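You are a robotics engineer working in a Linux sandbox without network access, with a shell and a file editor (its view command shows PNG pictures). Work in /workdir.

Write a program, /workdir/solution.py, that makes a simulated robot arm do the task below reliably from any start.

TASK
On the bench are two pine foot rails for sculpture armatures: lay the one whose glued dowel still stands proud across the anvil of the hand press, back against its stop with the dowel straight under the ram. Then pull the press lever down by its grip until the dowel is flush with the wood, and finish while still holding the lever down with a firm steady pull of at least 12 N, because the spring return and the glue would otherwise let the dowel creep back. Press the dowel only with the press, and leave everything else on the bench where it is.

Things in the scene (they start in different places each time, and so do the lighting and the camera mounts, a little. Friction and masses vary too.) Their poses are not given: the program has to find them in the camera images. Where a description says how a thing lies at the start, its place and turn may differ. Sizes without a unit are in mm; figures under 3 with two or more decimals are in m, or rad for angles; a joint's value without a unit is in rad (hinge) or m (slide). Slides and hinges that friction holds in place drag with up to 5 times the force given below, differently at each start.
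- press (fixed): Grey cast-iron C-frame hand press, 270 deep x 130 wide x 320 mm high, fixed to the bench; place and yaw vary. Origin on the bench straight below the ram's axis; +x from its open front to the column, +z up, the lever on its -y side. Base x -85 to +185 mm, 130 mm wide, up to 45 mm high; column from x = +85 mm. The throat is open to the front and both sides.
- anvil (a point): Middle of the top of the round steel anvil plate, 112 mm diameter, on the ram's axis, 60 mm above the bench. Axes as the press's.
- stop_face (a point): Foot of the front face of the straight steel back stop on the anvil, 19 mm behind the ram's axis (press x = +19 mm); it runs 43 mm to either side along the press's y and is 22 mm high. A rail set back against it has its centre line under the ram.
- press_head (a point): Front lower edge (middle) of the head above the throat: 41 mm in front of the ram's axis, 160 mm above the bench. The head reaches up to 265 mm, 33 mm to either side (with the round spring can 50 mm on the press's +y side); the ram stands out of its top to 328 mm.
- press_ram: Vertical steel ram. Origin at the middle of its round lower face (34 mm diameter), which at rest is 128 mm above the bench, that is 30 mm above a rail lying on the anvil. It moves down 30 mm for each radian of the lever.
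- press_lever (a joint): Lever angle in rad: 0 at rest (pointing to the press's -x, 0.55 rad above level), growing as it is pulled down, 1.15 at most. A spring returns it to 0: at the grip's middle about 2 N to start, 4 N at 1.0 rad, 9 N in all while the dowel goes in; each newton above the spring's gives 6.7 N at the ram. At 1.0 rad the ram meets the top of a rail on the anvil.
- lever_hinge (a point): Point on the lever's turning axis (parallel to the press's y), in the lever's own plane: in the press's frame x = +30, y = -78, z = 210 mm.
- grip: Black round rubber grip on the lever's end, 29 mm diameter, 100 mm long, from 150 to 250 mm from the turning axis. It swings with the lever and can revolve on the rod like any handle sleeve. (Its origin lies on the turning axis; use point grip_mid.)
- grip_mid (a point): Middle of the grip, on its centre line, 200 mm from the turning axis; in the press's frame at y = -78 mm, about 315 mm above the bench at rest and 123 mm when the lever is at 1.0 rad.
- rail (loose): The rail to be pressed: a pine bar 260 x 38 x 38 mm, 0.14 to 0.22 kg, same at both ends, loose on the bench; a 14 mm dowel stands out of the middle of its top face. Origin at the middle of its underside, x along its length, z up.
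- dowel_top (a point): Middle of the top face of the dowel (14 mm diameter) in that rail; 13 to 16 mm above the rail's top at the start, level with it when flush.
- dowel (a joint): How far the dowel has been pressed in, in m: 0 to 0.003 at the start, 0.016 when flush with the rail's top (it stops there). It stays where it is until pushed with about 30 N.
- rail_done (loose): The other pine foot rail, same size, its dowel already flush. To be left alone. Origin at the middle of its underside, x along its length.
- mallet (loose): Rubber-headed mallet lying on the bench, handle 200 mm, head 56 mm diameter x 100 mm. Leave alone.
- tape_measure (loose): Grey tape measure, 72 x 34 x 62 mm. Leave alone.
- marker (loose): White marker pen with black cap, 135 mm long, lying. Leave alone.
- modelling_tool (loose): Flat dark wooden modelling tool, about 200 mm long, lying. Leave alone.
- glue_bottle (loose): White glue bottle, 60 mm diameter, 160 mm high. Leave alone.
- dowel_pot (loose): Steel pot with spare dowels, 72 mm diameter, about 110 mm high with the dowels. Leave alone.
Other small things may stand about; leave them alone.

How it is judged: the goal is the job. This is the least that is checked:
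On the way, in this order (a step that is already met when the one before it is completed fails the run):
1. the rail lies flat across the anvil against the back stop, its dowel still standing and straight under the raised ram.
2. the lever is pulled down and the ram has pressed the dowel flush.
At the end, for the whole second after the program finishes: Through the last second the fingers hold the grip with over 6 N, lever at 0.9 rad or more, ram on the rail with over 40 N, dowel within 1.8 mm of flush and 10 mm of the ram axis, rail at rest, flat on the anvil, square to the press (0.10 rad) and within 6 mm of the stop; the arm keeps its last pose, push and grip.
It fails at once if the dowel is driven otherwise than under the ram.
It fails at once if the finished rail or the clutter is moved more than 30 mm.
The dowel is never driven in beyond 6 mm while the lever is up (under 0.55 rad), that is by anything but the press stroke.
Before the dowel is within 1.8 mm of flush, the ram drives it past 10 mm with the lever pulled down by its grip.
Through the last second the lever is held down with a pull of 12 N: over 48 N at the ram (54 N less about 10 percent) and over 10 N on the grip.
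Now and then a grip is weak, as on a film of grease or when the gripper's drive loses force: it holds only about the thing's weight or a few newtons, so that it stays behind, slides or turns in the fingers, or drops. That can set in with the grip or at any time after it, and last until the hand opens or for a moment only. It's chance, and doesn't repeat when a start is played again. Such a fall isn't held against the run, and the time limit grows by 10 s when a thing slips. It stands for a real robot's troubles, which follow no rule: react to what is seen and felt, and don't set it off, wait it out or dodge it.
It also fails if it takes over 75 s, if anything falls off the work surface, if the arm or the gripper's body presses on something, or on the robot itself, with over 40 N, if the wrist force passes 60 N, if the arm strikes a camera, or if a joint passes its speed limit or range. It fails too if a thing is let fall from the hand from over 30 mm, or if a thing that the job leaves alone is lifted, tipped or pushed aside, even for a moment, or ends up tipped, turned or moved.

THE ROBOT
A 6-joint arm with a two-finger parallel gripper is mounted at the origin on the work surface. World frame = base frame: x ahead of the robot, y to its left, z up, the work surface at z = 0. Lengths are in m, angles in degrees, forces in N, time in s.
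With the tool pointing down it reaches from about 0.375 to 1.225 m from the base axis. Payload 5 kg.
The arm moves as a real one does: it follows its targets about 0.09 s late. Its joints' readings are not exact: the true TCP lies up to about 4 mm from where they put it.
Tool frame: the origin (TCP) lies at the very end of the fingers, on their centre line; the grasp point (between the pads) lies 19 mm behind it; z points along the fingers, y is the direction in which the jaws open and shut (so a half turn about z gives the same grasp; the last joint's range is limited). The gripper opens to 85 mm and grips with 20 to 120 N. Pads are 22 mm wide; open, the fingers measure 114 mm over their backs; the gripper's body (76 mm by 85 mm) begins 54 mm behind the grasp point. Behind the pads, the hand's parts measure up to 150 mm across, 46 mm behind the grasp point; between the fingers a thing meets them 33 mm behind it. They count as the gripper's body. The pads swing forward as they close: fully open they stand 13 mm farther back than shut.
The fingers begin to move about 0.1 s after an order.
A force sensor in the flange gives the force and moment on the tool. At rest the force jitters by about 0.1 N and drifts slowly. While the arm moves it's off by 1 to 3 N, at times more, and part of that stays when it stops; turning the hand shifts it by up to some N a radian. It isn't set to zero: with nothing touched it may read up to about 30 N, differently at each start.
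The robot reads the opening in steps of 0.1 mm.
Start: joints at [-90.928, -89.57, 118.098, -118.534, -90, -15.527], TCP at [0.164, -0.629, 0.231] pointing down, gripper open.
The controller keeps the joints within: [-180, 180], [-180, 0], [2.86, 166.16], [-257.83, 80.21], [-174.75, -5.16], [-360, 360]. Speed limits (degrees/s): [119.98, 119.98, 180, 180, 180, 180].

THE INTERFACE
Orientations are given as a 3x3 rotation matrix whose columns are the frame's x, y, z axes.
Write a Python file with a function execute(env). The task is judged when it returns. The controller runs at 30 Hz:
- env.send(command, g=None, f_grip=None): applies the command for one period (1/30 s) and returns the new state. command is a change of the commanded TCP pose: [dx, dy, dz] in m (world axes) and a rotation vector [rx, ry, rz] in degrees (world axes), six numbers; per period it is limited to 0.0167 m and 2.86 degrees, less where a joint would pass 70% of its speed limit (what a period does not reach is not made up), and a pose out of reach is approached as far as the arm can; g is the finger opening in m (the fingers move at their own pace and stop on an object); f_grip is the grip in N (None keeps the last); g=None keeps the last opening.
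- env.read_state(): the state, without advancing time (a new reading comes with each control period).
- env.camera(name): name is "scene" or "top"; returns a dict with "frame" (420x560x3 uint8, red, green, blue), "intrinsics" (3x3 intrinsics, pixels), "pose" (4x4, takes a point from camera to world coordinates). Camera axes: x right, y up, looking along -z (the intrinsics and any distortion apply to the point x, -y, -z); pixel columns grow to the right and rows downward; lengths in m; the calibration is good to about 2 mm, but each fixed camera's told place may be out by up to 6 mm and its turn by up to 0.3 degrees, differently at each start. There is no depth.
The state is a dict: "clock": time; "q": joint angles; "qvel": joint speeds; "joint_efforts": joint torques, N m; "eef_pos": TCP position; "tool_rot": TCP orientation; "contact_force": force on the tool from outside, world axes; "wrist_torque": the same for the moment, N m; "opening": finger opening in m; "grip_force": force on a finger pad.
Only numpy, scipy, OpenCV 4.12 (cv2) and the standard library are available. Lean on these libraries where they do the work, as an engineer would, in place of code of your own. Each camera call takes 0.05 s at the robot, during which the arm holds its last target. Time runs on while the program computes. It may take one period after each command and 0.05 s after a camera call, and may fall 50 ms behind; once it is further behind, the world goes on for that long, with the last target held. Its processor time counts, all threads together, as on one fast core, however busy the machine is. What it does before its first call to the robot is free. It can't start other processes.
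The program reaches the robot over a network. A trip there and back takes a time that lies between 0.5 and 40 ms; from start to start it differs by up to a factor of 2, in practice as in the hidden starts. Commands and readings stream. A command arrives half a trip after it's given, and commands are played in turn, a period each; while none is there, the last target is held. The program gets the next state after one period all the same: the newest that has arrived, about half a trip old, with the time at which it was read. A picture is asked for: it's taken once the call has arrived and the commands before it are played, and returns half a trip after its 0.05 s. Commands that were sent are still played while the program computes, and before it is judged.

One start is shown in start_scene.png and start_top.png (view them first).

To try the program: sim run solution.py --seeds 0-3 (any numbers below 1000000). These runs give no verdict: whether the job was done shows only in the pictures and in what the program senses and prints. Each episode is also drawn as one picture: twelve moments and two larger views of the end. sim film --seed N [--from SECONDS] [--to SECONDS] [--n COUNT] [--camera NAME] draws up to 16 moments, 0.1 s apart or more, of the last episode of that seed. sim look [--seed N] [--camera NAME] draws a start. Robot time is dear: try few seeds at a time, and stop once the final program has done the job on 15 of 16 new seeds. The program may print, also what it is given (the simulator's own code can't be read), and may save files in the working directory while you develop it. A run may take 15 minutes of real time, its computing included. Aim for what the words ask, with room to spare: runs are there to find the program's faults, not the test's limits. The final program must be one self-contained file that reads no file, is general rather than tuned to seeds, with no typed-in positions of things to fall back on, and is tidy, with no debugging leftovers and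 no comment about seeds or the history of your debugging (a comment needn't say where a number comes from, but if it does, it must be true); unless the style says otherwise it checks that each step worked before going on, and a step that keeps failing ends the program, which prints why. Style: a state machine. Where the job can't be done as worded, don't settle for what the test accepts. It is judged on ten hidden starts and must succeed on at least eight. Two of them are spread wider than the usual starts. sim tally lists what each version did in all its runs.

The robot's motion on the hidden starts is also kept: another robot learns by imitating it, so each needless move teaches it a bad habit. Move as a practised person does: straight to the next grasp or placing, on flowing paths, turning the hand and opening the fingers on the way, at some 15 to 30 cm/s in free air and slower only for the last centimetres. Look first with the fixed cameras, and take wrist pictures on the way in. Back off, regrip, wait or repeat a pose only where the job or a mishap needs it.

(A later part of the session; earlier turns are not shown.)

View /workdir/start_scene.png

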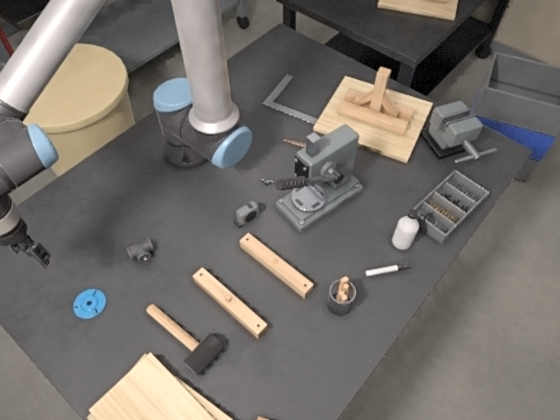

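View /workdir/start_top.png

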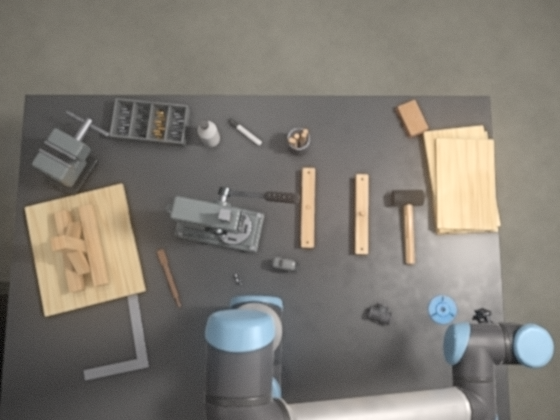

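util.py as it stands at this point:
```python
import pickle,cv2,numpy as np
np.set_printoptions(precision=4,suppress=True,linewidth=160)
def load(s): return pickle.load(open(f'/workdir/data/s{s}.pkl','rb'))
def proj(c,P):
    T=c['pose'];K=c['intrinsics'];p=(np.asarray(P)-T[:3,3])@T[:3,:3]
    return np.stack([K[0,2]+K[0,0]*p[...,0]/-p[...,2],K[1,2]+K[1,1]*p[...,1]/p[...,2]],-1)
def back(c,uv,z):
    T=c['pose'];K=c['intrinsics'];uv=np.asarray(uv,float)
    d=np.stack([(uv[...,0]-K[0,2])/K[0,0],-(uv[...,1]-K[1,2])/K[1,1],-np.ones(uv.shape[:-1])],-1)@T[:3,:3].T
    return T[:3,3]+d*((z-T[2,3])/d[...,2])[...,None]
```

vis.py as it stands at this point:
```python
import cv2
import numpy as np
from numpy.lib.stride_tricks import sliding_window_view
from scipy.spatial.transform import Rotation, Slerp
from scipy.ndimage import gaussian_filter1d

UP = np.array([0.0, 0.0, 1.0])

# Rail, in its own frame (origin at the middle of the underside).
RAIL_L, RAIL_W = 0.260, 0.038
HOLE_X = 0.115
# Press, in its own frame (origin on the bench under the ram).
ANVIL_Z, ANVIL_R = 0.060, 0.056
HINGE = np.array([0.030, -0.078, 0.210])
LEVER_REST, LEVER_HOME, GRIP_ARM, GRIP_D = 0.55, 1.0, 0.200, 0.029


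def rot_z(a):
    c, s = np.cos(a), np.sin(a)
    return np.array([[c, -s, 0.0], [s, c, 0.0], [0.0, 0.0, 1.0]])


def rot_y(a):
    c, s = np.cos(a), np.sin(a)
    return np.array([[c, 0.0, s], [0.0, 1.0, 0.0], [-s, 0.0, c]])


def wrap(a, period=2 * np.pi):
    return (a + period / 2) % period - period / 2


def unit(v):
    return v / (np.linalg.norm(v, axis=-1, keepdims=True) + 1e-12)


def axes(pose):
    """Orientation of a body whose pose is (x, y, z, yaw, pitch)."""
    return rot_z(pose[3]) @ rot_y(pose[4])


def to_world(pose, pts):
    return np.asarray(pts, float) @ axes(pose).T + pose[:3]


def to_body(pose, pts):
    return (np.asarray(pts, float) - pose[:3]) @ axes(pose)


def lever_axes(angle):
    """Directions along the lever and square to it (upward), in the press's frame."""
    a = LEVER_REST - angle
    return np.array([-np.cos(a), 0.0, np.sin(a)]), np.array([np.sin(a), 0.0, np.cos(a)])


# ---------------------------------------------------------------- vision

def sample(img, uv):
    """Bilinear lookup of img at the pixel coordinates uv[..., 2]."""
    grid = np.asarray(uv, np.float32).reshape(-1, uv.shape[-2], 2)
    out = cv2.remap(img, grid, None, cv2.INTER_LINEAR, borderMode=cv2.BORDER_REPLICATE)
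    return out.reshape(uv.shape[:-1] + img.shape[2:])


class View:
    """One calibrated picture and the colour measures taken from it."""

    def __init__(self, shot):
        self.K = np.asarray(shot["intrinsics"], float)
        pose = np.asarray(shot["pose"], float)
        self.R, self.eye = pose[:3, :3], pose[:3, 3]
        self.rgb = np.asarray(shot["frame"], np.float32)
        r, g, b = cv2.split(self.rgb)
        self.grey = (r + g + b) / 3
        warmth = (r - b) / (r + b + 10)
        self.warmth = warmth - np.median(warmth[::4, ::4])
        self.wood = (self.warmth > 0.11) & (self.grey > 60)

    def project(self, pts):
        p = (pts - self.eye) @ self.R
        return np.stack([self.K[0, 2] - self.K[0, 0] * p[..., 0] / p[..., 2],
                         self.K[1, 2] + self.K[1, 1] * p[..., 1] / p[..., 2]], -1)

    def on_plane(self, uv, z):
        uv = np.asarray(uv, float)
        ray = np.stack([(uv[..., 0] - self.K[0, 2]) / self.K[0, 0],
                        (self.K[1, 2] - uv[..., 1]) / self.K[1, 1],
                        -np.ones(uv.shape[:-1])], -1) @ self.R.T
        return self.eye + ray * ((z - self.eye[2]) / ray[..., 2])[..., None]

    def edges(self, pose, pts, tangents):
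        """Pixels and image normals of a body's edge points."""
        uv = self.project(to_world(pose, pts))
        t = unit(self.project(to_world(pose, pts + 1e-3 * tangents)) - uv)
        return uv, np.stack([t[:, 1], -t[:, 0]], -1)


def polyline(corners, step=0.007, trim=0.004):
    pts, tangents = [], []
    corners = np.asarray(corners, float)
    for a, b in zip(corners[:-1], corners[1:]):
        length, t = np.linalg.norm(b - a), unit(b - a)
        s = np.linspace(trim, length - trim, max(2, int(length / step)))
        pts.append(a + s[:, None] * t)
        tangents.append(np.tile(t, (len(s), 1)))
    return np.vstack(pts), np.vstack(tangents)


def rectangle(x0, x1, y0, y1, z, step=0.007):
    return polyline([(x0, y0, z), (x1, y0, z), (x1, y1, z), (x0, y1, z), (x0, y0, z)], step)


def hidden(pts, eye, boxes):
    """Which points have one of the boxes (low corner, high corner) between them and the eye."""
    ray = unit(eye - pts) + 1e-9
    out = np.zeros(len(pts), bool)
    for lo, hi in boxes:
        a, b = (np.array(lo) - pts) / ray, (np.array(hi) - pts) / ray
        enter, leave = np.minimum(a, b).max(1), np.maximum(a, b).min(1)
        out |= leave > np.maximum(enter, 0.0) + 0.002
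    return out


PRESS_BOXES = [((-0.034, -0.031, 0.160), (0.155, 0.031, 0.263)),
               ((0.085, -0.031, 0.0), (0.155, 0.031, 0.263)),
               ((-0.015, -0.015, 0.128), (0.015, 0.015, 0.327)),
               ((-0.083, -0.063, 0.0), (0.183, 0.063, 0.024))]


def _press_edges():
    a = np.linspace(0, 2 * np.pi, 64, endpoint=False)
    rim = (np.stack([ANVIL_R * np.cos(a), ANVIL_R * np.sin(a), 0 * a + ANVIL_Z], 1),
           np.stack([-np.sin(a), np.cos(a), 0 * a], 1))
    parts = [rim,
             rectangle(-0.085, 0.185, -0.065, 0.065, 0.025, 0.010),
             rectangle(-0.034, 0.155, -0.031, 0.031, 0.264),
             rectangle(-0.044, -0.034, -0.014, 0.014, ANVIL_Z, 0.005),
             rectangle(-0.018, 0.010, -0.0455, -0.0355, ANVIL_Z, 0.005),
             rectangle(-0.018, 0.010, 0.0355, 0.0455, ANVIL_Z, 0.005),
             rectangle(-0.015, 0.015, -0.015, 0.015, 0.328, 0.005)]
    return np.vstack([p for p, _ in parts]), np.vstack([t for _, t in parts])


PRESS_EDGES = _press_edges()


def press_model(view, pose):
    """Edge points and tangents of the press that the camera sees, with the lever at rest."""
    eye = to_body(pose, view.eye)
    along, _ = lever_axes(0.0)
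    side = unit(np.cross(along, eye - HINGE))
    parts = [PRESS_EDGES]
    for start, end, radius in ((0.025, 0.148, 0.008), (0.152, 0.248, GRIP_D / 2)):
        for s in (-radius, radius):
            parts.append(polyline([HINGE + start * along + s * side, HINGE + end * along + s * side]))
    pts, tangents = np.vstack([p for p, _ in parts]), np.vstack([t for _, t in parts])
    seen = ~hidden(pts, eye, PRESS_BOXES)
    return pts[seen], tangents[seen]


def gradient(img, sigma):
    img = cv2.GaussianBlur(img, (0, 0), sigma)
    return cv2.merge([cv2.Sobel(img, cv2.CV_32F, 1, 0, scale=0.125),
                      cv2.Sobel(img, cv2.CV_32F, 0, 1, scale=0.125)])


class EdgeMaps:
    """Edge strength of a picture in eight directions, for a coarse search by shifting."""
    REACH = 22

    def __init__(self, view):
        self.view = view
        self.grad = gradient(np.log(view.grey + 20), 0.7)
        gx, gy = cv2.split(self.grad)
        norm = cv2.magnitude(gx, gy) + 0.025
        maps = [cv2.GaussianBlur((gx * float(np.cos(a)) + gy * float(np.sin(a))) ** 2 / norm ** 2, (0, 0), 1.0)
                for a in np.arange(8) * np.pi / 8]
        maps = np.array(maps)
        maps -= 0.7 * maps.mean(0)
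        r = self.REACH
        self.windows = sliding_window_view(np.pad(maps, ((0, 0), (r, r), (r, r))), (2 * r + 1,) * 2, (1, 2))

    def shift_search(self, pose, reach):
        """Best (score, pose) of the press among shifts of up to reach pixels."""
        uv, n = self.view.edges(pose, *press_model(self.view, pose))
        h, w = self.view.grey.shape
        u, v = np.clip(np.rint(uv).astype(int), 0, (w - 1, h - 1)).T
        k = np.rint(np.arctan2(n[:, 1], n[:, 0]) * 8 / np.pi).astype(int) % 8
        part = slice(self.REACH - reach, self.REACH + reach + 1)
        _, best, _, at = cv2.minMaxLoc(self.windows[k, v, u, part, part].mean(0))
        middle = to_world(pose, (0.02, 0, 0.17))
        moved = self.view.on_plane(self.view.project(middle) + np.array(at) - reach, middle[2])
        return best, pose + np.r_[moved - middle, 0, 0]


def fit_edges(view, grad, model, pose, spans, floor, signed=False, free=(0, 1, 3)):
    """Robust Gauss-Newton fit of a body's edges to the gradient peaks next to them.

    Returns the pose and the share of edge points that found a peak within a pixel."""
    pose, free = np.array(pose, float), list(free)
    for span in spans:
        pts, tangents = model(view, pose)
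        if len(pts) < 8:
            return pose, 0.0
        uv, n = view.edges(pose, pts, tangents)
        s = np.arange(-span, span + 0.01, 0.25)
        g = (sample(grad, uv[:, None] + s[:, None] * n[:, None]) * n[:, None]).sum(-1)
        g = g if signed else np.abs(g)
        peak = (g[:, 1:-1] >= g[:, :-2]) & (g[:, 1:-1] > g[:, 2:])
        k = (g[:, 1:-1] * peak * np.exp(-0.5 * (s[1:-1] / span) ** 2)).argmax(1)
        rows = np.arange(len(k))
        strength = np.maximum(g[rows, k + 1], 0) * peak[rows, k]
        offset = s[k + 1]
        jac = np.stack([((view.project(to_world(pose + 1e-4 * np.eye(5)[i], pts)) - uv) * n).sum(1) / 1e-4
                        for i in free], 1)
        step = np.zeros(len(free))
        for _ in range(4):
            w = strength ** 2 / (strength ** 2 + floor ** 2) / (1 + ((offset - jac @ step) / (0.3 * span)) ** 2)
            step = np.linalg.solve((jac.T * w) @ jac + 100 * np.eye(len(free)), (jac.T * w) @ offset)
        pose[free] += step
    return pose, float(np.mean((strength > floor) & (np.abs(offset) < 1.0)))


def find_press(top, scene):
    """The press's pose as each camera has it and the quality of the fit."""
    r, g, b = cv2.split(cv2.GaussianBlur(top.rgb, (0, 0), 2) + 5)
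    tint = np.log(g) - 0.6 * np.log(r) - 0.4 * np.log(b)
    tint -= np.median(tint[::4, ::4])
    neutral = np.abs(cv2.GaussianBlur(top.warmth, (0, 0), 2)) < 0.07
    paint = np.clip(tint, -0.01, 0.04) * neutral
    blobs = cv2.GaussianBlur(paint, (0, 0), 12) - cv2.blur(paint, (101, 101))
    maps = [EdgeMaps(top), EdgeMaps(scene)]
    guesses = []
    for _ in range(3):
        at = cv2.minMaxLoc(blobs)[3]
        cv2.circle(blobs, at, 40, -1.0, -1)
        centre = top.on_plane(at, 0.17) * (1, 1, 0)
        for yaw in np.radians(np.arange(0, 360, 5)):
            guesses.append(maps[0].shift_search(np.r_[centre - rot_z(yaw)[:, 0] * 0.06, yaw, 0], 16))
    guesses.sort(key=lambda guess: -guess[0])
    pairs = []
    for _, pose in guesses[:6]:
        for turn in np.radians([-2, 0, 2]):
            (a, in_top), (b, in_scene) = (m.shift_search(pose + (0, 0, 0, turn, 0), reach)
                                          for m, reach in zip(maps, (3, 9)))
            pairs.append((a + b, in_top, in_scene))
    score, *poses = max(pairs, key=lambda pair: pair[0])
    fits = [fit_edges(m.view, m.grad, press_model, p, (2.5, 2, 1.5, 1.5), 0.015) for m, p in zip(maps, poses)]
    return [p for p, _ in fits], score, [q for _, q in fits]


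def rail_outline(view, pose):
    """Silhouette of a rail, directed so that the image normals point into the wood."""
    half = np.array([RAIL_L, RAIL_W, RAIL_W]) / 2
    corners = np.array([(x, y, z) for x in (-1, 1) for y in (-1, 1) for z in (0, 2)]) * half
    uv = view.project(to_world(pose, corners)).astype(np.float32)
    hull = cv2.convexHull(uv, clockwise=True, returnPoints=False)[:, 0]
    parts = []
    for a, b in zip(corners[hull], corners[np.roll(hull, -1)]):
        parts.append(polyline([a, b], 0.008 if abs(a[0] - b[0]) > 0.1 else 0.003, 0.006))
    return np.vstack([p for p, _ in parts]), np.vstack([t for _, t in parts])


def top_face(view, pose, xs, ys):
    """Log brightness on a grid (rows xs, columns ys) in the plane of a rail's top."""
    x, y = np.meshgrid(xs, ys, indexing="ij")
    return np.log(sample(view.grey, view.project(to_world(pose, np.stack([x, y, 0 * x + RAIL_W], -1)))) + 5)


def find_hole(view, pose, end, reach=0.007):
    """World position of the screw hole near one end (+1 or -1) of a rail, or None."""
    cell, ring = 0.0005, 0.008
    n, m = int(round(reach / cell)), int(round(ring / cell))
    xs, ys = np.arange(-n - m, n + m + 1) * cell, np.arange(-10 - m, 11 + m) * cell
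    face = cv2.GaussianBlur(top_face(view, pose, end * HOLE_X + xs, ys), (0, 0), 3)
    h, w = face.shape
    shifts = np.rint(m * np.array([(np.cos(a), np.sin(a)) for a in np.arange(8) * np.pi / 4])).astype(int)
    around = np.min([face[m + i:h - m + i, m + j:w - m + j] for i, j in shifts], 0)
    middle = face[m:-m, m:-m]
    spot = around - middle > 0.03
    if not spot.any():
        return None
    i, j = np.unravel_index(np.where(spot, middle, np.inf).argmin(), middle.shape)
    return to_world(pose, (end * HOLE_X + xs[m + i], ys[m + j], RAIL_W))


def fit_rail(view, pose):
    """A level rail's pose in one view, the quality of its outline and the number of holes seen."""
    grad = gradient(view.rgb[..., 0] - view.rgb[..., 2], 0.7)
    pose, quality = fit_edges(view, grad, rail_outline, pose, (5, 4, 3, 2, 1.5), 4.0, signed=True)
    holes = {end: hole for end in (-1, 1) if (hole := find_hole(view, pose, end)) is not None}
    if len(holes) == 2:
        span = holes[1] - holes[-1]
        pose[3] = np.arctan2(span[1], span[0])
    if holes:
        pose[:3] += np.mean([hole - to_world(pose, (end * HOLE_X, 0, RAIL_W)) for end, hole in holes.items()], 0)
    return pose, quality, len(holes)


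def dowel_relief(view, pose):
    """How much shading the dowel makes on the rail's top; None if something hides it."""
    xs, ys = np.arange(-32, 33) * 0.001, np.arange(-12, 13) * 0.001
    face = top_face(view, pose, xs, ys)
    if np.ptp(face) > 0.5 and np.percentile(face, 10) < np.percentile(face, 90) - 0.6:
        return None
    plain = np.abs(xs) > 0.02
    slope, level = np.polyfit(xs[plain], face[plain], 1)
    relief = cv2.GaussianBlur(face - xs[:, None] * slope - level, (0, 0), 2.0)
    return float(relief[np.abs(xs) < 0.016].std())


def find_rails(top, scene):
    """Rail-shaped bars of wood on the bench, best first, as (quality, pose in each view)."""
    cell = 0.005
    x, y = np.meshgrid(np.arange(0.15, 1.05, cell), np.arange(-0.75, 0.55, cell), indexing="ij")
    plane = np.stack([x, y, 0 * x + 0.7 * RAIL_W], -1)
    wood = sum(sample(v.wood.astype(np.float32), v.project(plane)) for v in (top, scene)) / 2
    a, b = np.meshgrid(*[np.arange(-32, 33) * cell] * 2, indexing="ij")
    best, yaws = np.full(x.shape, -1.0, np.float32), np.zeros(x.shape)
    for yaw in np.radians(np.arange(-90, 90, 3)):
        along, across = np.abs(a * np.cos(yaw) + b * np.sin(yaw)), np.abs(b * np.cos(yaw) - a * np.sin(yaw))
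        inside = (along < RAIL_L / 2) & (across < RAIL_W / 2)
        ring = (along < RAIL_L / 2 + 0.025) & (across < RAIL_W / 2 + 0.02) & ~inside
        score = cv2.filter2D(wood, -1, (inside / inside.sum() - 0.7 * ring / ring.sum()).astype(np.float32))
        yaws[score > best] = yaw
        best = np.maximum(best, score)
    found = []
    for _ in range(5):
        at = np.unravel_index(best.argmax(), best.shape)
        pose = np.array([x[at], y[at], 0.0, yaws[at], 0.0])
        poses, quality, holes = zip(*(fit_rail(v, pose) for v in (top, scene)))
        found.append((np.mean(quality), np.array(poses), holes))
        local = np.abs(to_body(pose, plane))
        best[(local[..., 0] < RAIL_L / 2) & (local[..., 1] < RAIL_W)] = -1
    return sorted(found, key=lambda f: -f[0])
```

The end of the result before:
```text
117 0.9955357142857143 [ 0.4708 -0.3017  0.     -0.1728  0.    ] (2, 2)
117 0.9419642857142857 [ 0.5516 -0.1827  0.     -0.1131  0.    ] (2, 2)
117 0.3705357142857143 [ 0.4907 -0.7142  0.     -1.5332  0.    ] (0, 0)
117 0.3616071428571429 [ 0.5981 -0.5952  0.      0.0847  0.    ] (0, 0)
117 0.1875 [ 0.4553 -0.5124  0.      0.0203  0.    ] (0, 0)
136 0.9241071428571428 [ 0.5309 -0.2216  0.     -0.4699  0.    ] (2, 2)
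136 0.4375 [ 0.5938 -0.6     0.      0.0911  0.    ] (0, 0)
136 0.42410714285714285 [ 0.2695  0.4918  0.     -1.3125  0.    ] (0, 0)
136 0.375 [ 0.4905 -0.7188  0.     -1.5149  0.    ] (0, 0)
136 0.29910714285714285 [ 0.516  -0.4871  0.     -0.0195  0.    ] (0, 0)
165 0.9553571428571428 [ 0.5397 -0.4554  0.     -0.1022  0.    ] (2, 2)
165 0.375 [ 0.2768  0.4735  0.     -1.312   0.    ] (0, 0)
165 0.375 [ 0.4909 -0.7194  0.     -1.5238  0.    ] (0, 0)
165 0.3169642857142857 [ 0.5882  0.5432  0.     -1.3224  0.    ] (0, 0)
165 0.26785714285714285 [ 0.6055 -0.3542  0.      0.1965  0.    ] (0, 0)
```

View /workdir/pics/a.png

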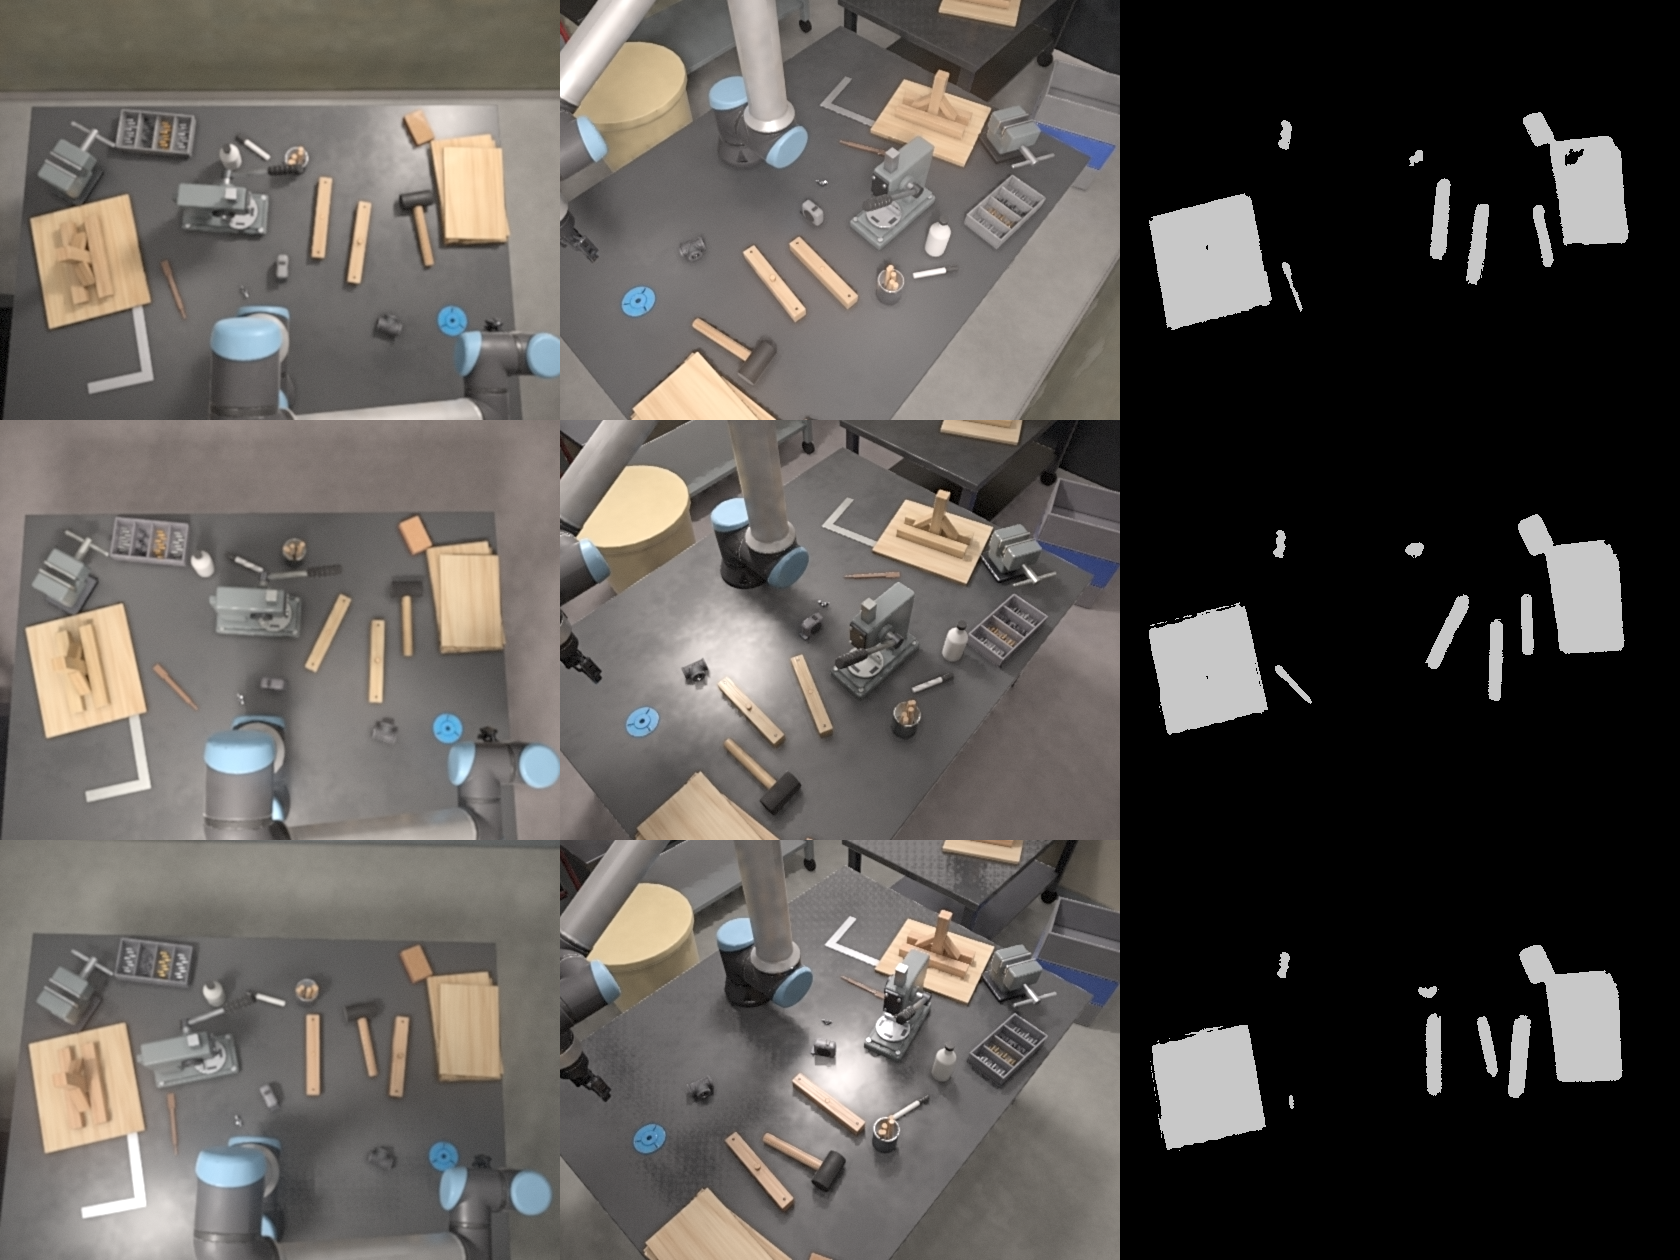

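```bash
cd /workdir; python3 - <<'E'
s=open('vis.py').read()
s=s.replace('''        warmth = (r - b) / (r + b + 10)
        self.warmth = warmth - np.median(warmth[::4, ::4])
        self.wood = (self.warmth > 0.11) & (self.grey > 60)
''','''        self.warmth = r - b

    def wood(self):
        """Mask of narrow things that are warmer in colour than what surrounds them."""
        warmth = cv2.GaussianBlur(self.warmth, (0, 0), 0.8)
        return (cv2.morphologyEx(warmth, cv2.MORPH_TOPHAT, np.ones((33, 33), np.uint8)) > 27).astype(np.uint8)
''')
s=s.replace("view.rgb[..., 0] - view.rgb[..., 2]","view.warmth")
s=s[:s.index("def find_press")]+'''def find_press(top, scene):
    """The press's pose as each camera has it, or None. Its greenish paint says where to try."""
    r, g, b = cv2.split(cv2.GaussianBlur(top.rgb, (0, 0), 2) + 5)
    h, w = r.shape
    ground = top.on_plane(np.dstack(np.meshgrid(np.arange(w), np.arange(h))), 0.17)
    area = (np.hypot(ground[..., 0], ground[..., 1]) < 0.95) & (ground[..., 0] > 0.2)
    tint, warmth = np.log(g) - 0.6 * np.log(r) - 0.4 * np.log(b), (r - b) / (r + b)
    neutral = np.abs(warmth - np.median(warmth[area])) < 0.07
    paint = np.clip(tint - np.median(tint[area]), -0.01, 0.04) * neutral
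    blobs = (cv2.GaussianBlur(paint, (0, 0), 12) - cv2.blur(paint, (101, 101))) * area
    maps = [EdgeMaps(top), EdgeMaps(scene)]
    for _ in range(10):
        at = cv2.minMaxLoc(blobs)[3]
        cv2.circle(blobs, at, 20, -1.0, -1)
        centre = top.on_plane(at, 0.17) * (1, 1, 0)
        guesses = [maps[0].shift_search(np.r_[centre - 0.06 * rot_z(yaw)[:, 0], yaw, 0], 16)
                   for yaw in np.radians(np.arange(0, 360, 5))]
        pairs = []
        for _, pose in sorted(guesses, key=lambda guess: -guess[0])[:4]:
            for turn in np.radians([-2, 0, 2]):
                (a, in_top), (b, in_scene) = (m.shift_search(pose + (0, 0, 0, turn, 0), reach)
                                              for m, reach in zip(maps, (3, 9)))
                pairs.append((a + b, in_top, in_scene))
        score, *poses = max(pairs, key=lambda pair: pair[0])
        if score > 0.38:
            return np.array([fit_edges(m.view, m.grad, press_model, p, (2.5, 2, 1.5, 1.5), 0.015)[0]
                             for m, p in zip(maps, poses)])
    return None


'''+s[s.index("def rail_outline"):s.index("def dowel_relief")]+'''def dowel_relief(view, pose):
    """How lopsided the shading at a rail's middle is: a flush dowel is only a faint even ring."""
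    xs, ys = np.arange(-32, 33) * 0.001, np.arange(-12, 13) * 0.001
    face = top_face(view, pose, xs, ys)
    plain = np.abs(xs) > 0.02
    slope, level = np.polyfit(xs[plain], face[plain], 1)
    relief = cv2.GaussianBlur(face - xs[:, None] * slope - level, (0, 0), 2.0)[np.abs(xs) < 0.016]
    return float(np.std(relief - relief[::-1, ::-1]) / 2)


def bar_candidates(views, count):
    """Rough poses of the most rail-like bars of wood on the bench, best first."""
    cell = 0.005
    x, y = np.meshgrid(np.arange(0.15, 1.05, cell), np.arange(-0.75, 0.55, cell), indexing="ij")
    plane = np.stack([x, y, 0 * x + 0.7 * RAIL_W], -1)
    wood = np.mean([sample(v.wood().astype(np.float32), v.project(plane)) for v in views], 0)
    a, b = np.meshgrid(*[np.arange(-32, 33) * cell] * 2, indexing="ij")
    best, yaws = np.full(x.shape, -1.0, np.float32), np.zeros(x.shape)
    for yaw in np.radians(np.arange(-90, 90, 3)):
        along, across = np.abs(a * np.cos(yaw) + b * np.sin(yaw)), np.abs(b * np.cos(yaw) - a * np.sin(yaw))
        inside = (along < RAIL_L / 2) & (across < RAIL_W / 2)
        ring = (along < RAIL_L / 2 + 0.025) & (across < RAIL_W / 2 + 0.02) & ~inside
        score = cv2.filter2D(wood, -1, (inside / inside.sum() - 0.7 * ring / ring.sum()).astype(np.float32))
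        yaws[score > best] = yaw
        best = np.maximum(best, score)
    for _ in range(count):
        at = np.unravel_index(best.argmax(), best.shape)
        pose = np.array([x[at], y[at], 0.0, yaws[at], 0.0])
        yield pose
        local = np.abs(to_body(pose, plane))
        best[(local[..., 0] < RAIL_L / 2) & (local[..., 1] < RAIL_W)] = -1


def find_rails(views):
    """Up to two rails lying on the bench, each as its pose in every view."""
    rails = []
    for guess in bar_candidates(views, 10):
        poses, quality, holes = zip(*(fit_rail(v, guess) for v in views))
        if np.mean(quality) > 0.55 and sum(holes) >= 2:
            rails.append(np.array(poses))
        if len(rails) == 2:
            break
    return rails


def paint_box(mask, view, pose, lo, hi, value):
    corners = np.array([(x, y, z) for x in (lo[0], hi[0]) for y in (lo[1], hi[1]) for z in (lo[2], hi[2])])
    hull = cv2.convexHull(np.rint(view.project(to_world(pose, corners))).astype(np.int32))
    cv2.fillConvexPoly(mask, hull, value)


def find_pots(views, press, rails):
    """Places where a small bunch of wood may be the spare dowels standing in their pot."""
    places = []
    for i, view in enumerate(views):
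        mask = view.wood()
        for rail in rails:
            paint_box(mask, view, rail[i], (-0.14, -0.029, 0), (0.14, 0.029, 0.045), 0)
        paint_box(mask, view, press[i], (-0.06, -0.06, 0.0), (0.19, 0.06, 0.34), 0)
        _, _, stats, centres = cv2.connectedComponentsWithStats(cv2.dilate(mask, np.ones((3, 3), np.uint8)))
        places += [view.on_plane(c, 0.095)[:2] for (_, _, w, h, area), c in zip(stats[1:], centres[1:])
                   if area > 80 and max(w, h) < 38]
    return np.reshape(places, (-1, 2))
'''
open('vis.py','w').write(s)
E
cat > t3.py <<'E'
from util import *
from vis import *
import time
cv2.setNumThreads(1)
out={}
for s in list(range(16))+list(range(100,200)):
    d=load(s);t=time.process_time();V=[View(d['top']),View(d['scene'])]
    P=find_press(*V);F=find_rails(V)
    if P is None or len(F)<2: print(s,'FAIL');continue
    an=np.array([dowel_relief(V[1],f[1]) for f in F]);k=an.argmax()
    pots=find_pots(V,P,F);pm=P.mean(0)
    pp=to_body(pm,np.c_[pots,0*pots[:,0]])[:,:2];pp=pp[(pp[:,0]<.1)&(pp[:,0]>-.7)&(pp[:,1]>-.45)]
    out[s]=(pm,F[k].mean(0),F[1-k].mean(0),pots,an[k],an[1-k],time.process_time()-t)
    if s<16 or len(pp)!=2 or an[k]<3*an[1-k]: print(s,an.round(3),pp.round(2).tolist())
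pickle.dump(out,open('layouts.pkl','wb'))
a=np.array([o[4:] for o in out.values()]);print(a.min(0),a.max(0))
E
python3 t3.py
```

```text
0 [0.01  0.104] [[-0.03, -0.18], [-0.06, 0.35], [-0.53, 0.98], [-0.51, 0.69], [-0.03, -0.17], [-0.59, -0.05], [-0.51, -0.28], [-0.43, -0.34]]
1 [0.088 0.008] [[-0.2, -0.13], [-0.23, 0.84], [-0.22, -0.14], [-0.63, 0.21], [-0.65, 0.01]]
2 [0.072 0.008] [[-0.02, -0.36], [-0.46, 0.86], [-0.18, 0.61], [-0.45, 0.55], [-0.02, -0.34], [-0.55, -0.18], [-0.46, -0.43]]
3 [0.062 0.012] [[-0.23, -0.23], [-0.05, 0.25], [-0.14, 1.39], [-0.31, 0.97], [-0.38, 0.67], [-0.22, -0.24], [-0.65, -0.02], [-0.63, -0.28]]
4 [0.065 0.011] [[-0.07, -0.2], [-0.1, 0.29], [-0.52, 0.94], [-0.07, -0.2], [-0.59, -0.1], [-0.52, -0.29]]
5 [0.09  0.017] [[-0.16, -0.3], [-0.07, 0.27], [-0.11, 1.17], [-0.46, 0.65], [-0.16, -0.31], [-0.63, -0.07], [-0.57, -0.31], [-0.51, -0.37]]
6 [0.012 0.052] [[-0.23, -0.33], [-0.15, 0.21], [-0.17, 0.33], [-0.22, 0.48], [-0.15, 1.09], [-0.49, 0.88], [0.01, 0.17], [-0.53, 0.59], [-0.22, -0.33], [-0.69, -0.33]]
7 [0.066 0.01 ] [[-0.19, -0.39], [-0.57, 0.57], [-0.19, -0.38], [-0.65, -0.38]]
8 [0.081 0.008] [[0.09, -0.27], [-0.31, -0.14], [-0.16, 0.64], [-0.2, 1.44], [-0.32, 1.1], [-0.44, 0.8], [-0.32, -0.15]]
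9 [0.011 0.081] [[-0.33, -0.22], [-0.09, 0.27], [-0.37, 0.75], [-0.33, -0.22]]
10 [0.073 0.015] [[-0.17, -0.23], [-0.16, -0.24], [-0.63, -0.32], [-0.56, -0.38]]
11 [0.008 0.085] [[-0.19, -0.22], [-0.18, 0.33], [-0.32, 1.22], [-0.26, 0.95], [-0.63, 0.95], [-0.61, 0.65], [-0.19, -0.23], [-0.68, -0.08], [-0.6, -0.28]]
12 [0.058 0.013] [[-0.2, -0.28], [-0.17, 0.27], [-0.48, 1.39], [-0.26, 1.15], [-0.58, 0.9], [-0.58, 0.62], [-0.21, -0.29], [-0.63, -0.35], [-0.57, -0.4]]
13 [0.091 0.01 ] [[-0.32, -0.24], [-0.62, 1.0], [-0.0, 0.18], [-0.64, 0.69], [-0.32, -0.23]]
14 [0.005 0.038] [[-0.16, -0.24], [0.06, 0.27], [-0.22, 0.75], [-0.17, -0.24], [-0.58, 0.1], [-0.6, -0.15]]
15 [0.044 0.006] [[-0.13, -0.33], [-0.59, 0.56], [-0.14, -0.34], [-0.67, -0.18], [-0.59, -0.38]]
100 [0.014 0.159] [[-0.08, -0.22], [-0.11, 0.35], [-0.24, 0.62], [-0.57, 0.98], [-0.56, 0.67], [-0.08, -0.21], [-0.64, -0.06], [-0.57, -0.25]]
101 [0.092 0.006] [[-0.29, -0.21], [-0.15, 0.3], [-0.31, 1.4], [-0.41, 1.03], [-0.48, 0.73], [-0.29, -0.21]]
102 [0.052 0.009] [[-0.2, -0.17], [-0.51, 0.71], [-0.2, -0.18], [-0.67, -0.01], [-0.62, -0.22]]
103 [0.013 0.086] [[0.09, -0.4], [-0.3, -0.26], [-0.12, 0.22], [-0.28, 0.96], [0.07, 0.17], [0.05, -0.43], [-0.29, -0.26]]
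104 [0.065 0.004] [[-0.19, -0.2], [-0.2, 0.34], [-0.32, 0.62], [0.05, 0.24], [-0.63, 0.67], [-0.19, -0.2], [-0.65, -0.29], [-0.58, -0.34]]
105 [0.061 0.008] [[-0.29, -0.24], [-0.29, 1.42], [-0.1, 1.2], [-0.45, 1.02], [0.04, 0.2], [-0.5, 0.74], [-0.29, -0.24], [-0.67, -0.26]]
106 [0.075 0.003] [[-0.23, -0.3], [-0.16, 0.28], [-0.11, 1.17], [-0.46, 0.98], [-0.51, 0.7], [-0.22, -0.3], [-0.65, -0.32]]
107 [0.072 0.01 ] [[-0.26, -0.1], [-0.09, 0.39], [-0.37, 0.84], [-0.26, -0.1], [-0.69, 0.17], [-0.69, -0.07], [-0.64, -0.15]]
108 [0.072 0.006] [[-0.19, -0.28], [-0.12, 0.23], [-0.2, 0.5], [-0.48, 0.93], [-0.51, 0.62], [-0.18, -0.28], [-0.69, -0.1], [-0.64, -0.33], [-0.58, -0.39]]
109 [0.01  0.092] [[-0.25, -0.31], [-0.17, 0.27], [-0.18, 1.17], [-0.52, 0.94], [-0.55, 0.65], [-0.25, -0.3], [-0.68, -0.31]]
110 [0.006 0.035] [[-0.22, -0.24], [-0.09, 0.3], [-0.14, 0.58], [-0.43, 0.72], [-0.23, -0.24], [-0.68, 0.02], [-0.65, -0.19]]
111 [0.011 0.073] [[-0.26, -0.29], [-0.16, 0.54], [-0.14, 1.45], [-0.38, 0.97], [-0.44, 0.68], [-0.26, -0.29], [-0.67, -0.31]]
112 [0.013 0.059] [[-0.16, -0.26], [-0.21, 0.3], [-0.6, 1.39], [-0.67, 0.92], [0.01, 0.21], [-0.65, 0.63], [-0.16, -0.26]]
113 [0.082 0.01 ] [[-0.17, -0.28], [0.04, 1.15], [-0.23, 1.35], [-0.32, 0.97], [-0.39, 0.68], [-0.18, -0.28], [-0.66, 0.01], [-0.65, -0.23]]
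114 [0.007 0.074] [[-0.14, -0.23], [-0.2, 1.03], [-0.01, 0.71], [-0.29, 0.99], [-0.28, 0.74], [-0.14, -0.24], [-0.59, 0.07], [-0.59, -0.15]]
115 [0.051 0.006] [[-0.31, -0.26], [-0.09, 0.25], [0.0, 1.44], [-0.26, 1.0], [-0.36, 0.72], [-0.3, -0.26]]
116 [0.013 0.074] [[-0.32, -0.26], [-0.25, 0.61], [-0.52, 1.03], [-0.56, 0.72], [-0.32, -0.26]]
117 [0.038 0.008] [[-0.17, -0.18], [-0.12, 0.32], [-0.19, 0.59], [-0.32, 1.48], [-0.46, 1.02], [-0.5, 0.71], [-0.17, -0.18], [-0.68, -0.01], [-0.63, -0.22]]
118 [0.098 0.015] [[-0.24, -0.31], [-0.59, 0.91], [-0.24, -0.31], [-0.67, -0.35], [-0.6, -0.41]]
119 [0.061 0.012] [[-0.15, -0.2], [-0.11, 0.34], [-0.14, 0.47], [-0.21, 0.62], [-0.54, 1.0], [-0.54, 0.68], [-0.16, -0.2], [-0.65, -0.05], [-0.58, -0.28], [-0.51, -0.34]]
120 [0.006 0.079] [[-0.32, -0.14], [-0.12, 0.39], [-0.43, 0.82], [-0.33, -0.15], [-0.66, -0.17]]
121 [0.073 0.008] [[-0.2, -0.23], [-0.03, 0.28], [-0.07, 0.56], [-0.1, 1.46], [0.06, 1.18], [-0.3, 1.0], [-0.36, 0.71], [-0.18, -0.22], [-0.62, 0.03], [-0.6, -0.22], [-0.54, -0.28]]
122 [0.057 0.01 ] [[-0.25, -0.21], [-0.5, 1.42], [-0.28, 1.22], [-0.59, 0.99], [-0.61, 0.7], [-0.26, -0.21], [-0.69, -0.26], [-0.63, -0.32]]
123 [0.011 0.069] [[-0.04, -0.19], [-0.03, 0.32], [-0.42, 0.99], [-0.44, 0.68], [-0.03, -0.19], [-0.57, -0.05], [-0.51, -0.24]]
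124 [0.038 0.005] [[-0.3, -0.17], [-0.12, 0.39], [-0.1, 0.52], [-0.13, 0.68], [-0.32, 1.14], [-0.42, 0.84], [-0.3, -0.17], [-0.7, -0.14]]
125 [0.074 0.013] [[-0.05, -0.2], [-0.07, 0.37], [-0.46, 1.03], [-0.47, 0.73], [-0.04, -0.2], [-0.6, 0.01], [-0.54, -0.2]]
126 [0.008 0.074] [[-0.18, -0.22], [-0.04, 0.28], [-0.39, 0.7], [-0.17, -0.22], [-0.62, -0.01], [-0.58, -0.25], [-0.52, -0.32]]
127 [0.007 0.044] [[-0.29, -0.16], [-0.02, 0.36], [-0.02, 0.65], [-0.16, 1.11], [-0.27, 0.84], [-0.29, -0.16], [-0.66, 0.21], [-0.67, 0.01]]
128 [0.083 0.011] [[-0.23, -0.15], [-0.15, 1.27], [-0.5, 1.06], [-0.54, 0.77], [-0.24, -0.15]]
129 [0.077 0.006] [[-0.3, -0.16], [-0.06, 0.47], [-0.07, 0.62], [0.04, 1.5], [-0.23, 1.09], [-0.34, 0.81], [-0.31, -0.16]]
130 [0.085 0.015] [[-0.1, -0.31], [-0.0, 0.24], [-0.33, 0.96], [-0.09, -0.3], [-0.58, -0.06], [-0.54, -0.28]]
131 [0.067 0.016] [[-0.04, -0.21], [-0.09, 0.33], [-0.12, 1.68], [-0.39, 1.46], [-0.48, 0.98], [-0.5, 0.68], [-0.04, -0.21], [-0.62, -0.04], [-0.56, -0.24]]
132 [0.01 0.08] [[0.07, -0.39], [-0.38, -0.28], [-0.16, 0.23], [-0.14, 0.5], [-0.41, 0.7], [0.03, -0.42], [-0.38, -0.27]]
133 [0.095 0.008] [[-0.23, -0.28], [-0.05, 0.27], [-0.1, 0.55], [-0.33, 1.01], [-0.41, 0.7], [-0.22, -0.28], [-0.67, 0.01], [-0.65, -0.21]]
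134 [0.009 0.051] [[-0.22, -0.2], [-0.06, 0.36], [0.03, 1.59], [-0.25, 1.11], [-0.35, 0.81], [-0.22, -0.21], [-0.68, 0.16], [-0.69, -0.05]]
135 [0.078 0.007] [[-0.15, -0.29], [-0.05, 1.0], [-0.15, -0.29], [-0.58, 0.1], [-0.61, -0.11]]
136 [0.012 0.098] [[-0.05, -0.21], [-0.32, 1.06], [-0.37, 0.73], [-0.05, -0.21], [-0.56, 0.03], [-0.52, -0.18]]
137 [0.009 0.059] [[-0.09, -0.17], [0.02, 0.36], [-0.21, 1.08], [-0.28, 0.8], [-0.09, -0.18], [-0.57, 0.11], [-0.55, -0.12], [-0.5, -0.21]]
138 [0.007 0.074] [[-0.21, -0.14], [0.0, 0.34], [-0.12, 1.1], [-0.24, 0.83], [-0.21, -0.14], [-0.63, 0.2], [-0.65, -0.03], [-0.61, -0.11]]
139 [0.007 0.064] [[-0.15, -0.27], [-0.16, 0.3], [-0.52, 1.42], [-0.6, 0.92], [-0.59, 0.63], [-0.15, -0.27], [-0.67, -0.11], [-0.58, -0.35]]
140 [0.069 0.01 ] [[-0.18, -0.24], [0.09, 0.25], [-0.55, 0.7], [-0.18, -0.25], [-0.69, -0.03], [-0.64, -0.22]]
141 [0.085 0.006] [[-0.17, -0.18], [-0.22, 0.62], [-0.22, 1.26], [-0.55, 0.71], [-0.18, -0.17], [-0.67, -0.02], [-0.62, -0.21]]
142 [0.093 0.012] [[-0.24, -0.27], [-0.01, 0.53], [-0.15, 0.98], [-0.27, 0.72], [-0.24, -0.27], [-0.66, 0.09], [-0.68, -0.09]]
143 [0.052 0.005] [[-0.2, -0.14], [-0.07, 0.69], [-0.36, 0.83], [-0.19, -0.14], [-0.65, 0.16], [-0.64, -0.08], [-0.58, -0.16]]
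144 [0.09  0.009] [[-0.12, -0.27], [-0.23, 0.56], [-0.55, 0.94], [-0.55, 0.63], [-0.11, -0.28], [-0.64, -0.1], [-0.57, -0.29]]
145 [0.087 0.016] [[-0.13, -0.31], [-0.18, 0.53], [-0.5, 0.92], [-0.51, 0.62], [-0.13, -0.31], [-0.64, -0.1], [-0.58, -0.32], [-0.51, -0.38]]
146 [0.074 0.01 ] [[-0.23, -0.2], [-0.53, 0.74], [-0.23, -0.2], [-0.65, -0.24]]
147 [0.005 0.047] [[-0.24, -0.28], [-0.13, 0.24], [-0.17, 0.52], [-0.38, 0.97], [-0.46, 0.67], [-0.24, -0.28]]
148 [0.04  0.009] [[-0.24, -0.26], [-0.1, 0.23], [-0.12, 0.51], [-0.1, 1.44], [-0.31, 0.99], [-0.41, 0.68], [-0.24, -0.26], [-0.7, -0.23]]
149 [0.034 0.01 ] [[-0.06, -0.22], [0.04, 0.29], [-0.05, 1.39], [-0.16, 1.04], [-0.25, 0.73], [-0.06, -0.22], [-0.56, 0.08], [-0.56, -0.17], [-0.51, -0.24]]
150 [0.011 0.101] [[-0.23, -0.39], [-0.18, 0.2], [-0.54, 0.88], [-0.57, 0.58], [-0.22, -0.39], [-0.7, -0.39]]
151 [0.058 0.011] [[-0.16, -0.21], [-0.24, 1.07], [-0.16, -0.21], [-0.63, 0.11], [-0.62, -0.11]]
152 [0.007 0.049] [[-0.24, -0.35], [-0.13, 0.2], [-0.24, 1.33], [-0.41, 0.91], [-0.46, 0.62], [-0.25, -0.36], [-0.69, -0.27]]
153 [0.081 0.008] [[-0.27, -0.12], [-0.04, 0.38], [0.07, 1.55], [-0.2, 1.13], [-0.29, 1.12], [-0.3, 0.85], [-0.27, -0.12], [-0.67, 0.21], [-0.68, 0.01]]
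154 [0.101 0.006] [[-0.17, -0.26], [-0.19, 0.3], [-0.46, 1.43], [-0.58, 0.95], [-0.58, 0.66], [-0.18, -0.26], [-0.66, -0.27]]
155 [0.034 0.006] [[-0.3, -0.19], [-0.15, 0.66], [-0.35, 1.11], [-0.43, 0.82], [-0.3, -0.19]]
156 [0.046 0.007] [[0.04, -0.35], [-0.02, 0.2], [-0.44, 0.53], [0.03, -0.36], [-0.52, -0.2], [-0.69, -0.23], [-0.44, -0.43]]
157 [0.012 0.088] [[-0.28, -0.27], [-0.63, 0.65], [-0.28, -0.27]]
158 [0.089 0.015] [[-0.25, -0.24], [-0.11, 0.3], [-0.15, 0.58], [-0.45, 0.73], [-0.26, -0.23], [-0.7, -0.16]]
159 [0.026 0.007] [[-0.14, -0.38], [-0.21, 0.22], [-0.3, 0.5], [-0.44, 1.49], [-0.6, 0.89], [-0.61, 0.59], [-0.14, -0.38], [-0.65, -0.42]]
160 [0.021 0.006] [[-0.24, -0.29], [-0.14, 0.25], [-0.39, 0.97], [-0.48, 0.9], [0.06, 0.2], [-0.46, 0.68], [-0.24, -0.3]]
161 [0.034 0.008] [[-0.13, -0.34], [-0.16, 0.49], [-0.34, 1.37], [-0.45, 0.88], [-0.13, -0.33], [-0.62, -0.14], [-0.56, -0.39]]
162 [0.106 0.008] [[-0.22, -0.19], [-0.0, 0.31], [-0.29, 0.79], [-0.22, -0.19], [-0.64, 0.13], [-0.64, -0.11], [-0.6, -0.2]]
163 [0.085 0.008] [[-0.33, -0.11], [-0.38, 0.84], [0.1, -0.27], [-0.32, -0.11], [-0.68, -0.12]]
164 [0.076 0.012] [[-0.17, -0.17], [-0.11, 0.49], [-0.5, 0.72], [-0.15, -0.15], [-0.63, -0.01], [-0.57, -0.21]]
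165 [0.098 0.009] [[0.09, -0.32], [-0.35, -0.14], [-0.09, 0.31], [-0.23, 1.06], [-0.36, 0.79], [0.04, -0.34], [-0.35, -0.14]]
166 [0.043 0.007] [[-0.25, -0.29], [0.04, 0.25], [-0.19, 0.24], [-0.29, 0.51], [-0.6, 0.89], [-0.68, 0.83], [-0.61, 0.6], [-0.24, -0.29], [-0.69, -0.34]]
167 [0.063 0.009] [[-0.19, -0.21], [-0.17, 0.34], [-0.27, 0.6], [-0.48, 1.56], [-0.57, 1.38], [-0.59, 1.0], [-0.59, 0.68], [-0.19, -0.22], [-0.64, -0.26]]
168 [0.047 0.013] [[-0.06, -0.35], [0.09, 0.24], [0.09, 0.52], [-0.1, 0.97], [-0.19, 0.71], [-0.06, -0.35], [-0.54, 0.05], [-0.54, -0.19], [-0.5, -0.27]]
169 [0.067 0.007] [[-0.24, -0.13], [-0.1, 0.38], [-0.11, 0.67], [-0.06, 1.63], [-0.19, 1.5], [-0.31, 1.14], [-0.41, 0.84], [0.08, 0.18], [-0.23, -0.13]]
170 [0.024 0.007] [[0.08, -0.32], [-0.3, -0.18], [-0.08, 0.6], [-0.21, 1.07], [0.07, 0.17], [-0.34, 0.8], [-0.3, -0.18]]
171 [0.11  0.014] [[-0.23, -0.21], [0.07, 0.24], [-0.21, 0.33], [-0.57, 1.01], [-0.59, 0.71], [-0.21, -0.21], [-0.25, -0.2], [-0.7, -0.24], [-0.63, -0.3]]
172 [0.014 0.064] [[-0.16, -0.2], [-0.22, 0.61], [-0.52, 0.72], [-0.16, -0.21], [-0.69, -0.01], [-0.65, -0.2]]
173 [0.047 0.009] [[-0.29, -0.27], [-0.17, 0.23], [-0.27, 1.48], [-0.37, 1.33], [-0.47, 0.95], [0.04, 0.18], [-0.52, 0.65], [-0.28, -0.28]]
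174 [0.01  0.053] [[-0.24, -0.28], [-0.21, 0.58], [-0.24, 0.71], [-0.52, 0.69], [-0.23, -0.28], [-0.69, -0.21]]
175 [0.012 0.047] [[-0.11, -0.32], [0.09, 0.22], [-0.63, 0.84], [-0.61, 0.54], [-0.11, -0.31], [-0.68, -0.2]]
176 [0.063 0.005] [[-0.17, -0.23], [0.02, 0.31], [0.02, 0.6], [0.01, 1.43], [-0.12, 1.07], [-0.25, 0.79], [-0.18, -0.23], [-0.61, 0.14], [-0.62, -0.09]]
177 [0.065 0.009] [[-0.16, -0.26], [-0.04, 0.25], [-0.41, 0.67], [-0.15, -0.26], [-0.66, -0.02], [-0.63, -0.26], [-0.57, -0.33]]
178 [0.054 0.008] [[-0.2, -0.13], [-0.0, 0.39], [0.01, 0.51], [-0.03, 0.69], [-0.2, 1.14], [-0.28, 1.12], [-0.31, 0.84], [-0.18, -0.14], [-0.63, 0.18], [-0.63, 0.01]]
179 [0.095 0.009] [[-0.18, -0.24], [-0.17, 0.32], [-0.27, 0.58], [-0.59, 0.66], [-0.18, -0.24], [-0.7, -0.07], [-0.64, -0.27]]
180 [0.012 0.089] [[-0.19, -0.16], [-0.22, 0.63], [-0.53, 0.72], [-0.18, -0.16], [-0.67, -0.0], [-0.62, -0.21]]
181 [0.053 0.006] [[-0.26, -0.23], [-0.15, 0.29], [-0.21, 1.41], [-0.02, 1.17], [-0.4, 1.0], [-0.46, 0.72], [-0.26, -0.24]]
182 [0.03  0.004] [[-0.21, -0.36], [0.06, 0.19], [-0.16, 0.17], [-0.23, 0.44], [-0.38, 1.37], [-0.52, 0.86], [-0.54, 0.54], [-0.22, -0.37], [-0.66, -0.39]]
183 [0.078 0.006] [[-0.14, -0.3], [-0.26, 0.52], [-0.59, 0.9], [-0.59, 0.58], [-0.14, -0.29], [-0.67, -0.15], [-0.58, -0.4]]
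184 [0.035 0.006] [[0.09, -0.24], [-0.35, -0.11], [0.06, 0.22], [-0.4, 1.08], [-0.49, 1.05], [0.02, 0.16], [-0.47, 0.81], [0.05, -0.28], [-0.35, -0.11]]
185 [0.064 0.014] [[-0.18, -0.21], [-0.08, 0.32], [-0.16, 0.61], [-0.42, 1.0], [-0.45, 0.71], [-0.18, -0.21], [-0.66, 0.0], [-0.61, -0.23], [-0.55, -0.29]]
186 [0.073 0.007] [[-0.18, -0.25], [-0.0, 0.28], [0.04, 1.51], [-0.09, 1.38], [-0.21, 1.02], [-0.3, 0.73], [-0.19, -0.25], [-0.62, 0.06], [-0.62, -0.17]]
187 [0.005 0.039] [[-0.27, -0.3], [-0.2, 0.26], [-0.45, 1.34], [-0.56, 0.92], [0.01, 0.17], [-0.58, 0.64], [-0.27, -0.3]]
188 [0.076 0.022] [[-0.26, -0.18], [-0.16, 0.38], [-0.39, 1.1], [-0.48, 0.81], [0.09, -0.27], [-0.27, -0.18], [-0.69, -0.19]]
189 [0.024 0.01 ] [[-0.31, -0.15], [0.08, 0.23], [-0.12, 0.38], [-0.02, 1.56], [0.09, 1.25], [-0.28, 1.12], [-0.38, 0.85], [-0.31, -0.15]]
190 [0.008 0.061] [[-0.21, -0.18], [-0.05, 0.37], [-0.06, 0.64], [-0.28, 1.09], [-0.37, 1.02], [-0.35, 0.81], [-0.2, -0.17], [-0.65, 0.13], [-0.64, -0.12]]
191 [0.017 0.065] [[-0.22, -0.22], [-0.22, 0.62], [-0.33, 1.52], [-0.14, 1.23], [-0.48, 1.02], [-0.53, 0.74], [-0.23, -0.22], [-0.69, -0.19]]
192 [0.007 0.095] [[-0.16, -0.29], [-0.14, 0.28], [-0.24, 0.53], [-0.57, 0.61], [-0.16, -0.29], [-0.66, -0.12], [-0.59, -0.34], [-0.51, -0.41]]
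193 [0.054 0.005] [[-0.13, -0.25], [-0.17, 0.32], [-0.26, 1.22], [-0.57, 0.97], [0.05, 0.23], [-0.58, 0.68], [-0.13, -0.25], [-0.69, -0.06], [-0.61, -0.29], [-0.54, -0.36]]
194 [0.106 0.007] [[-0.31, -0.23], [-0.25, 0.62], [-0.15, 1.24], [-0.56, 0.75], [0.08, -0.27], [-0.31, -0.24]]
195 [0.059 0.014] [[-0.07, -0.31], [-0.04, 0.18], [-0.06, 1.08], [-0.42, 0.57], [-0.07, -0.31], [-0.6, -0.15], [-0.54, -0.39]]
196 [0.067 0.013] [[-0.19, -0.17], [0.04, 0.6], [-0.11, 1.06], [-0.22, 0.8], [-0.18, -0.17], [-0.2, -0.14], [-0.61, 0.17], [-0.63, -0.06], [-0.59, -0.15]]
197 [0.032 0.007] [[-0.14, -0.19], [-0.36, 0.8], [-0.15, -0.19], [-0.62, 0.1], [-0.6, -0.11]]
198 [0.015 0.046] [[-0.29, -0.19], [-0.05, 1.24], [-0.42, 1.06], [-0.48, 0.78], [0.05, 0.18], [-0.29, -0.2], [-0.67, -0.23]]
199 [0.032 0.005] [[-0.25, -0.25], [0.09, 0.31], [-0.27, 0.32], [-0.59, 1.47], [-0.69, 0.96], [0.08, 0.28], [-0.69, 0.66], [-0.25, -0.25], [-0.66, -0.36]]
[0.0214 0.0035 0.2228] [0.159  0.0222 0.4451]
```

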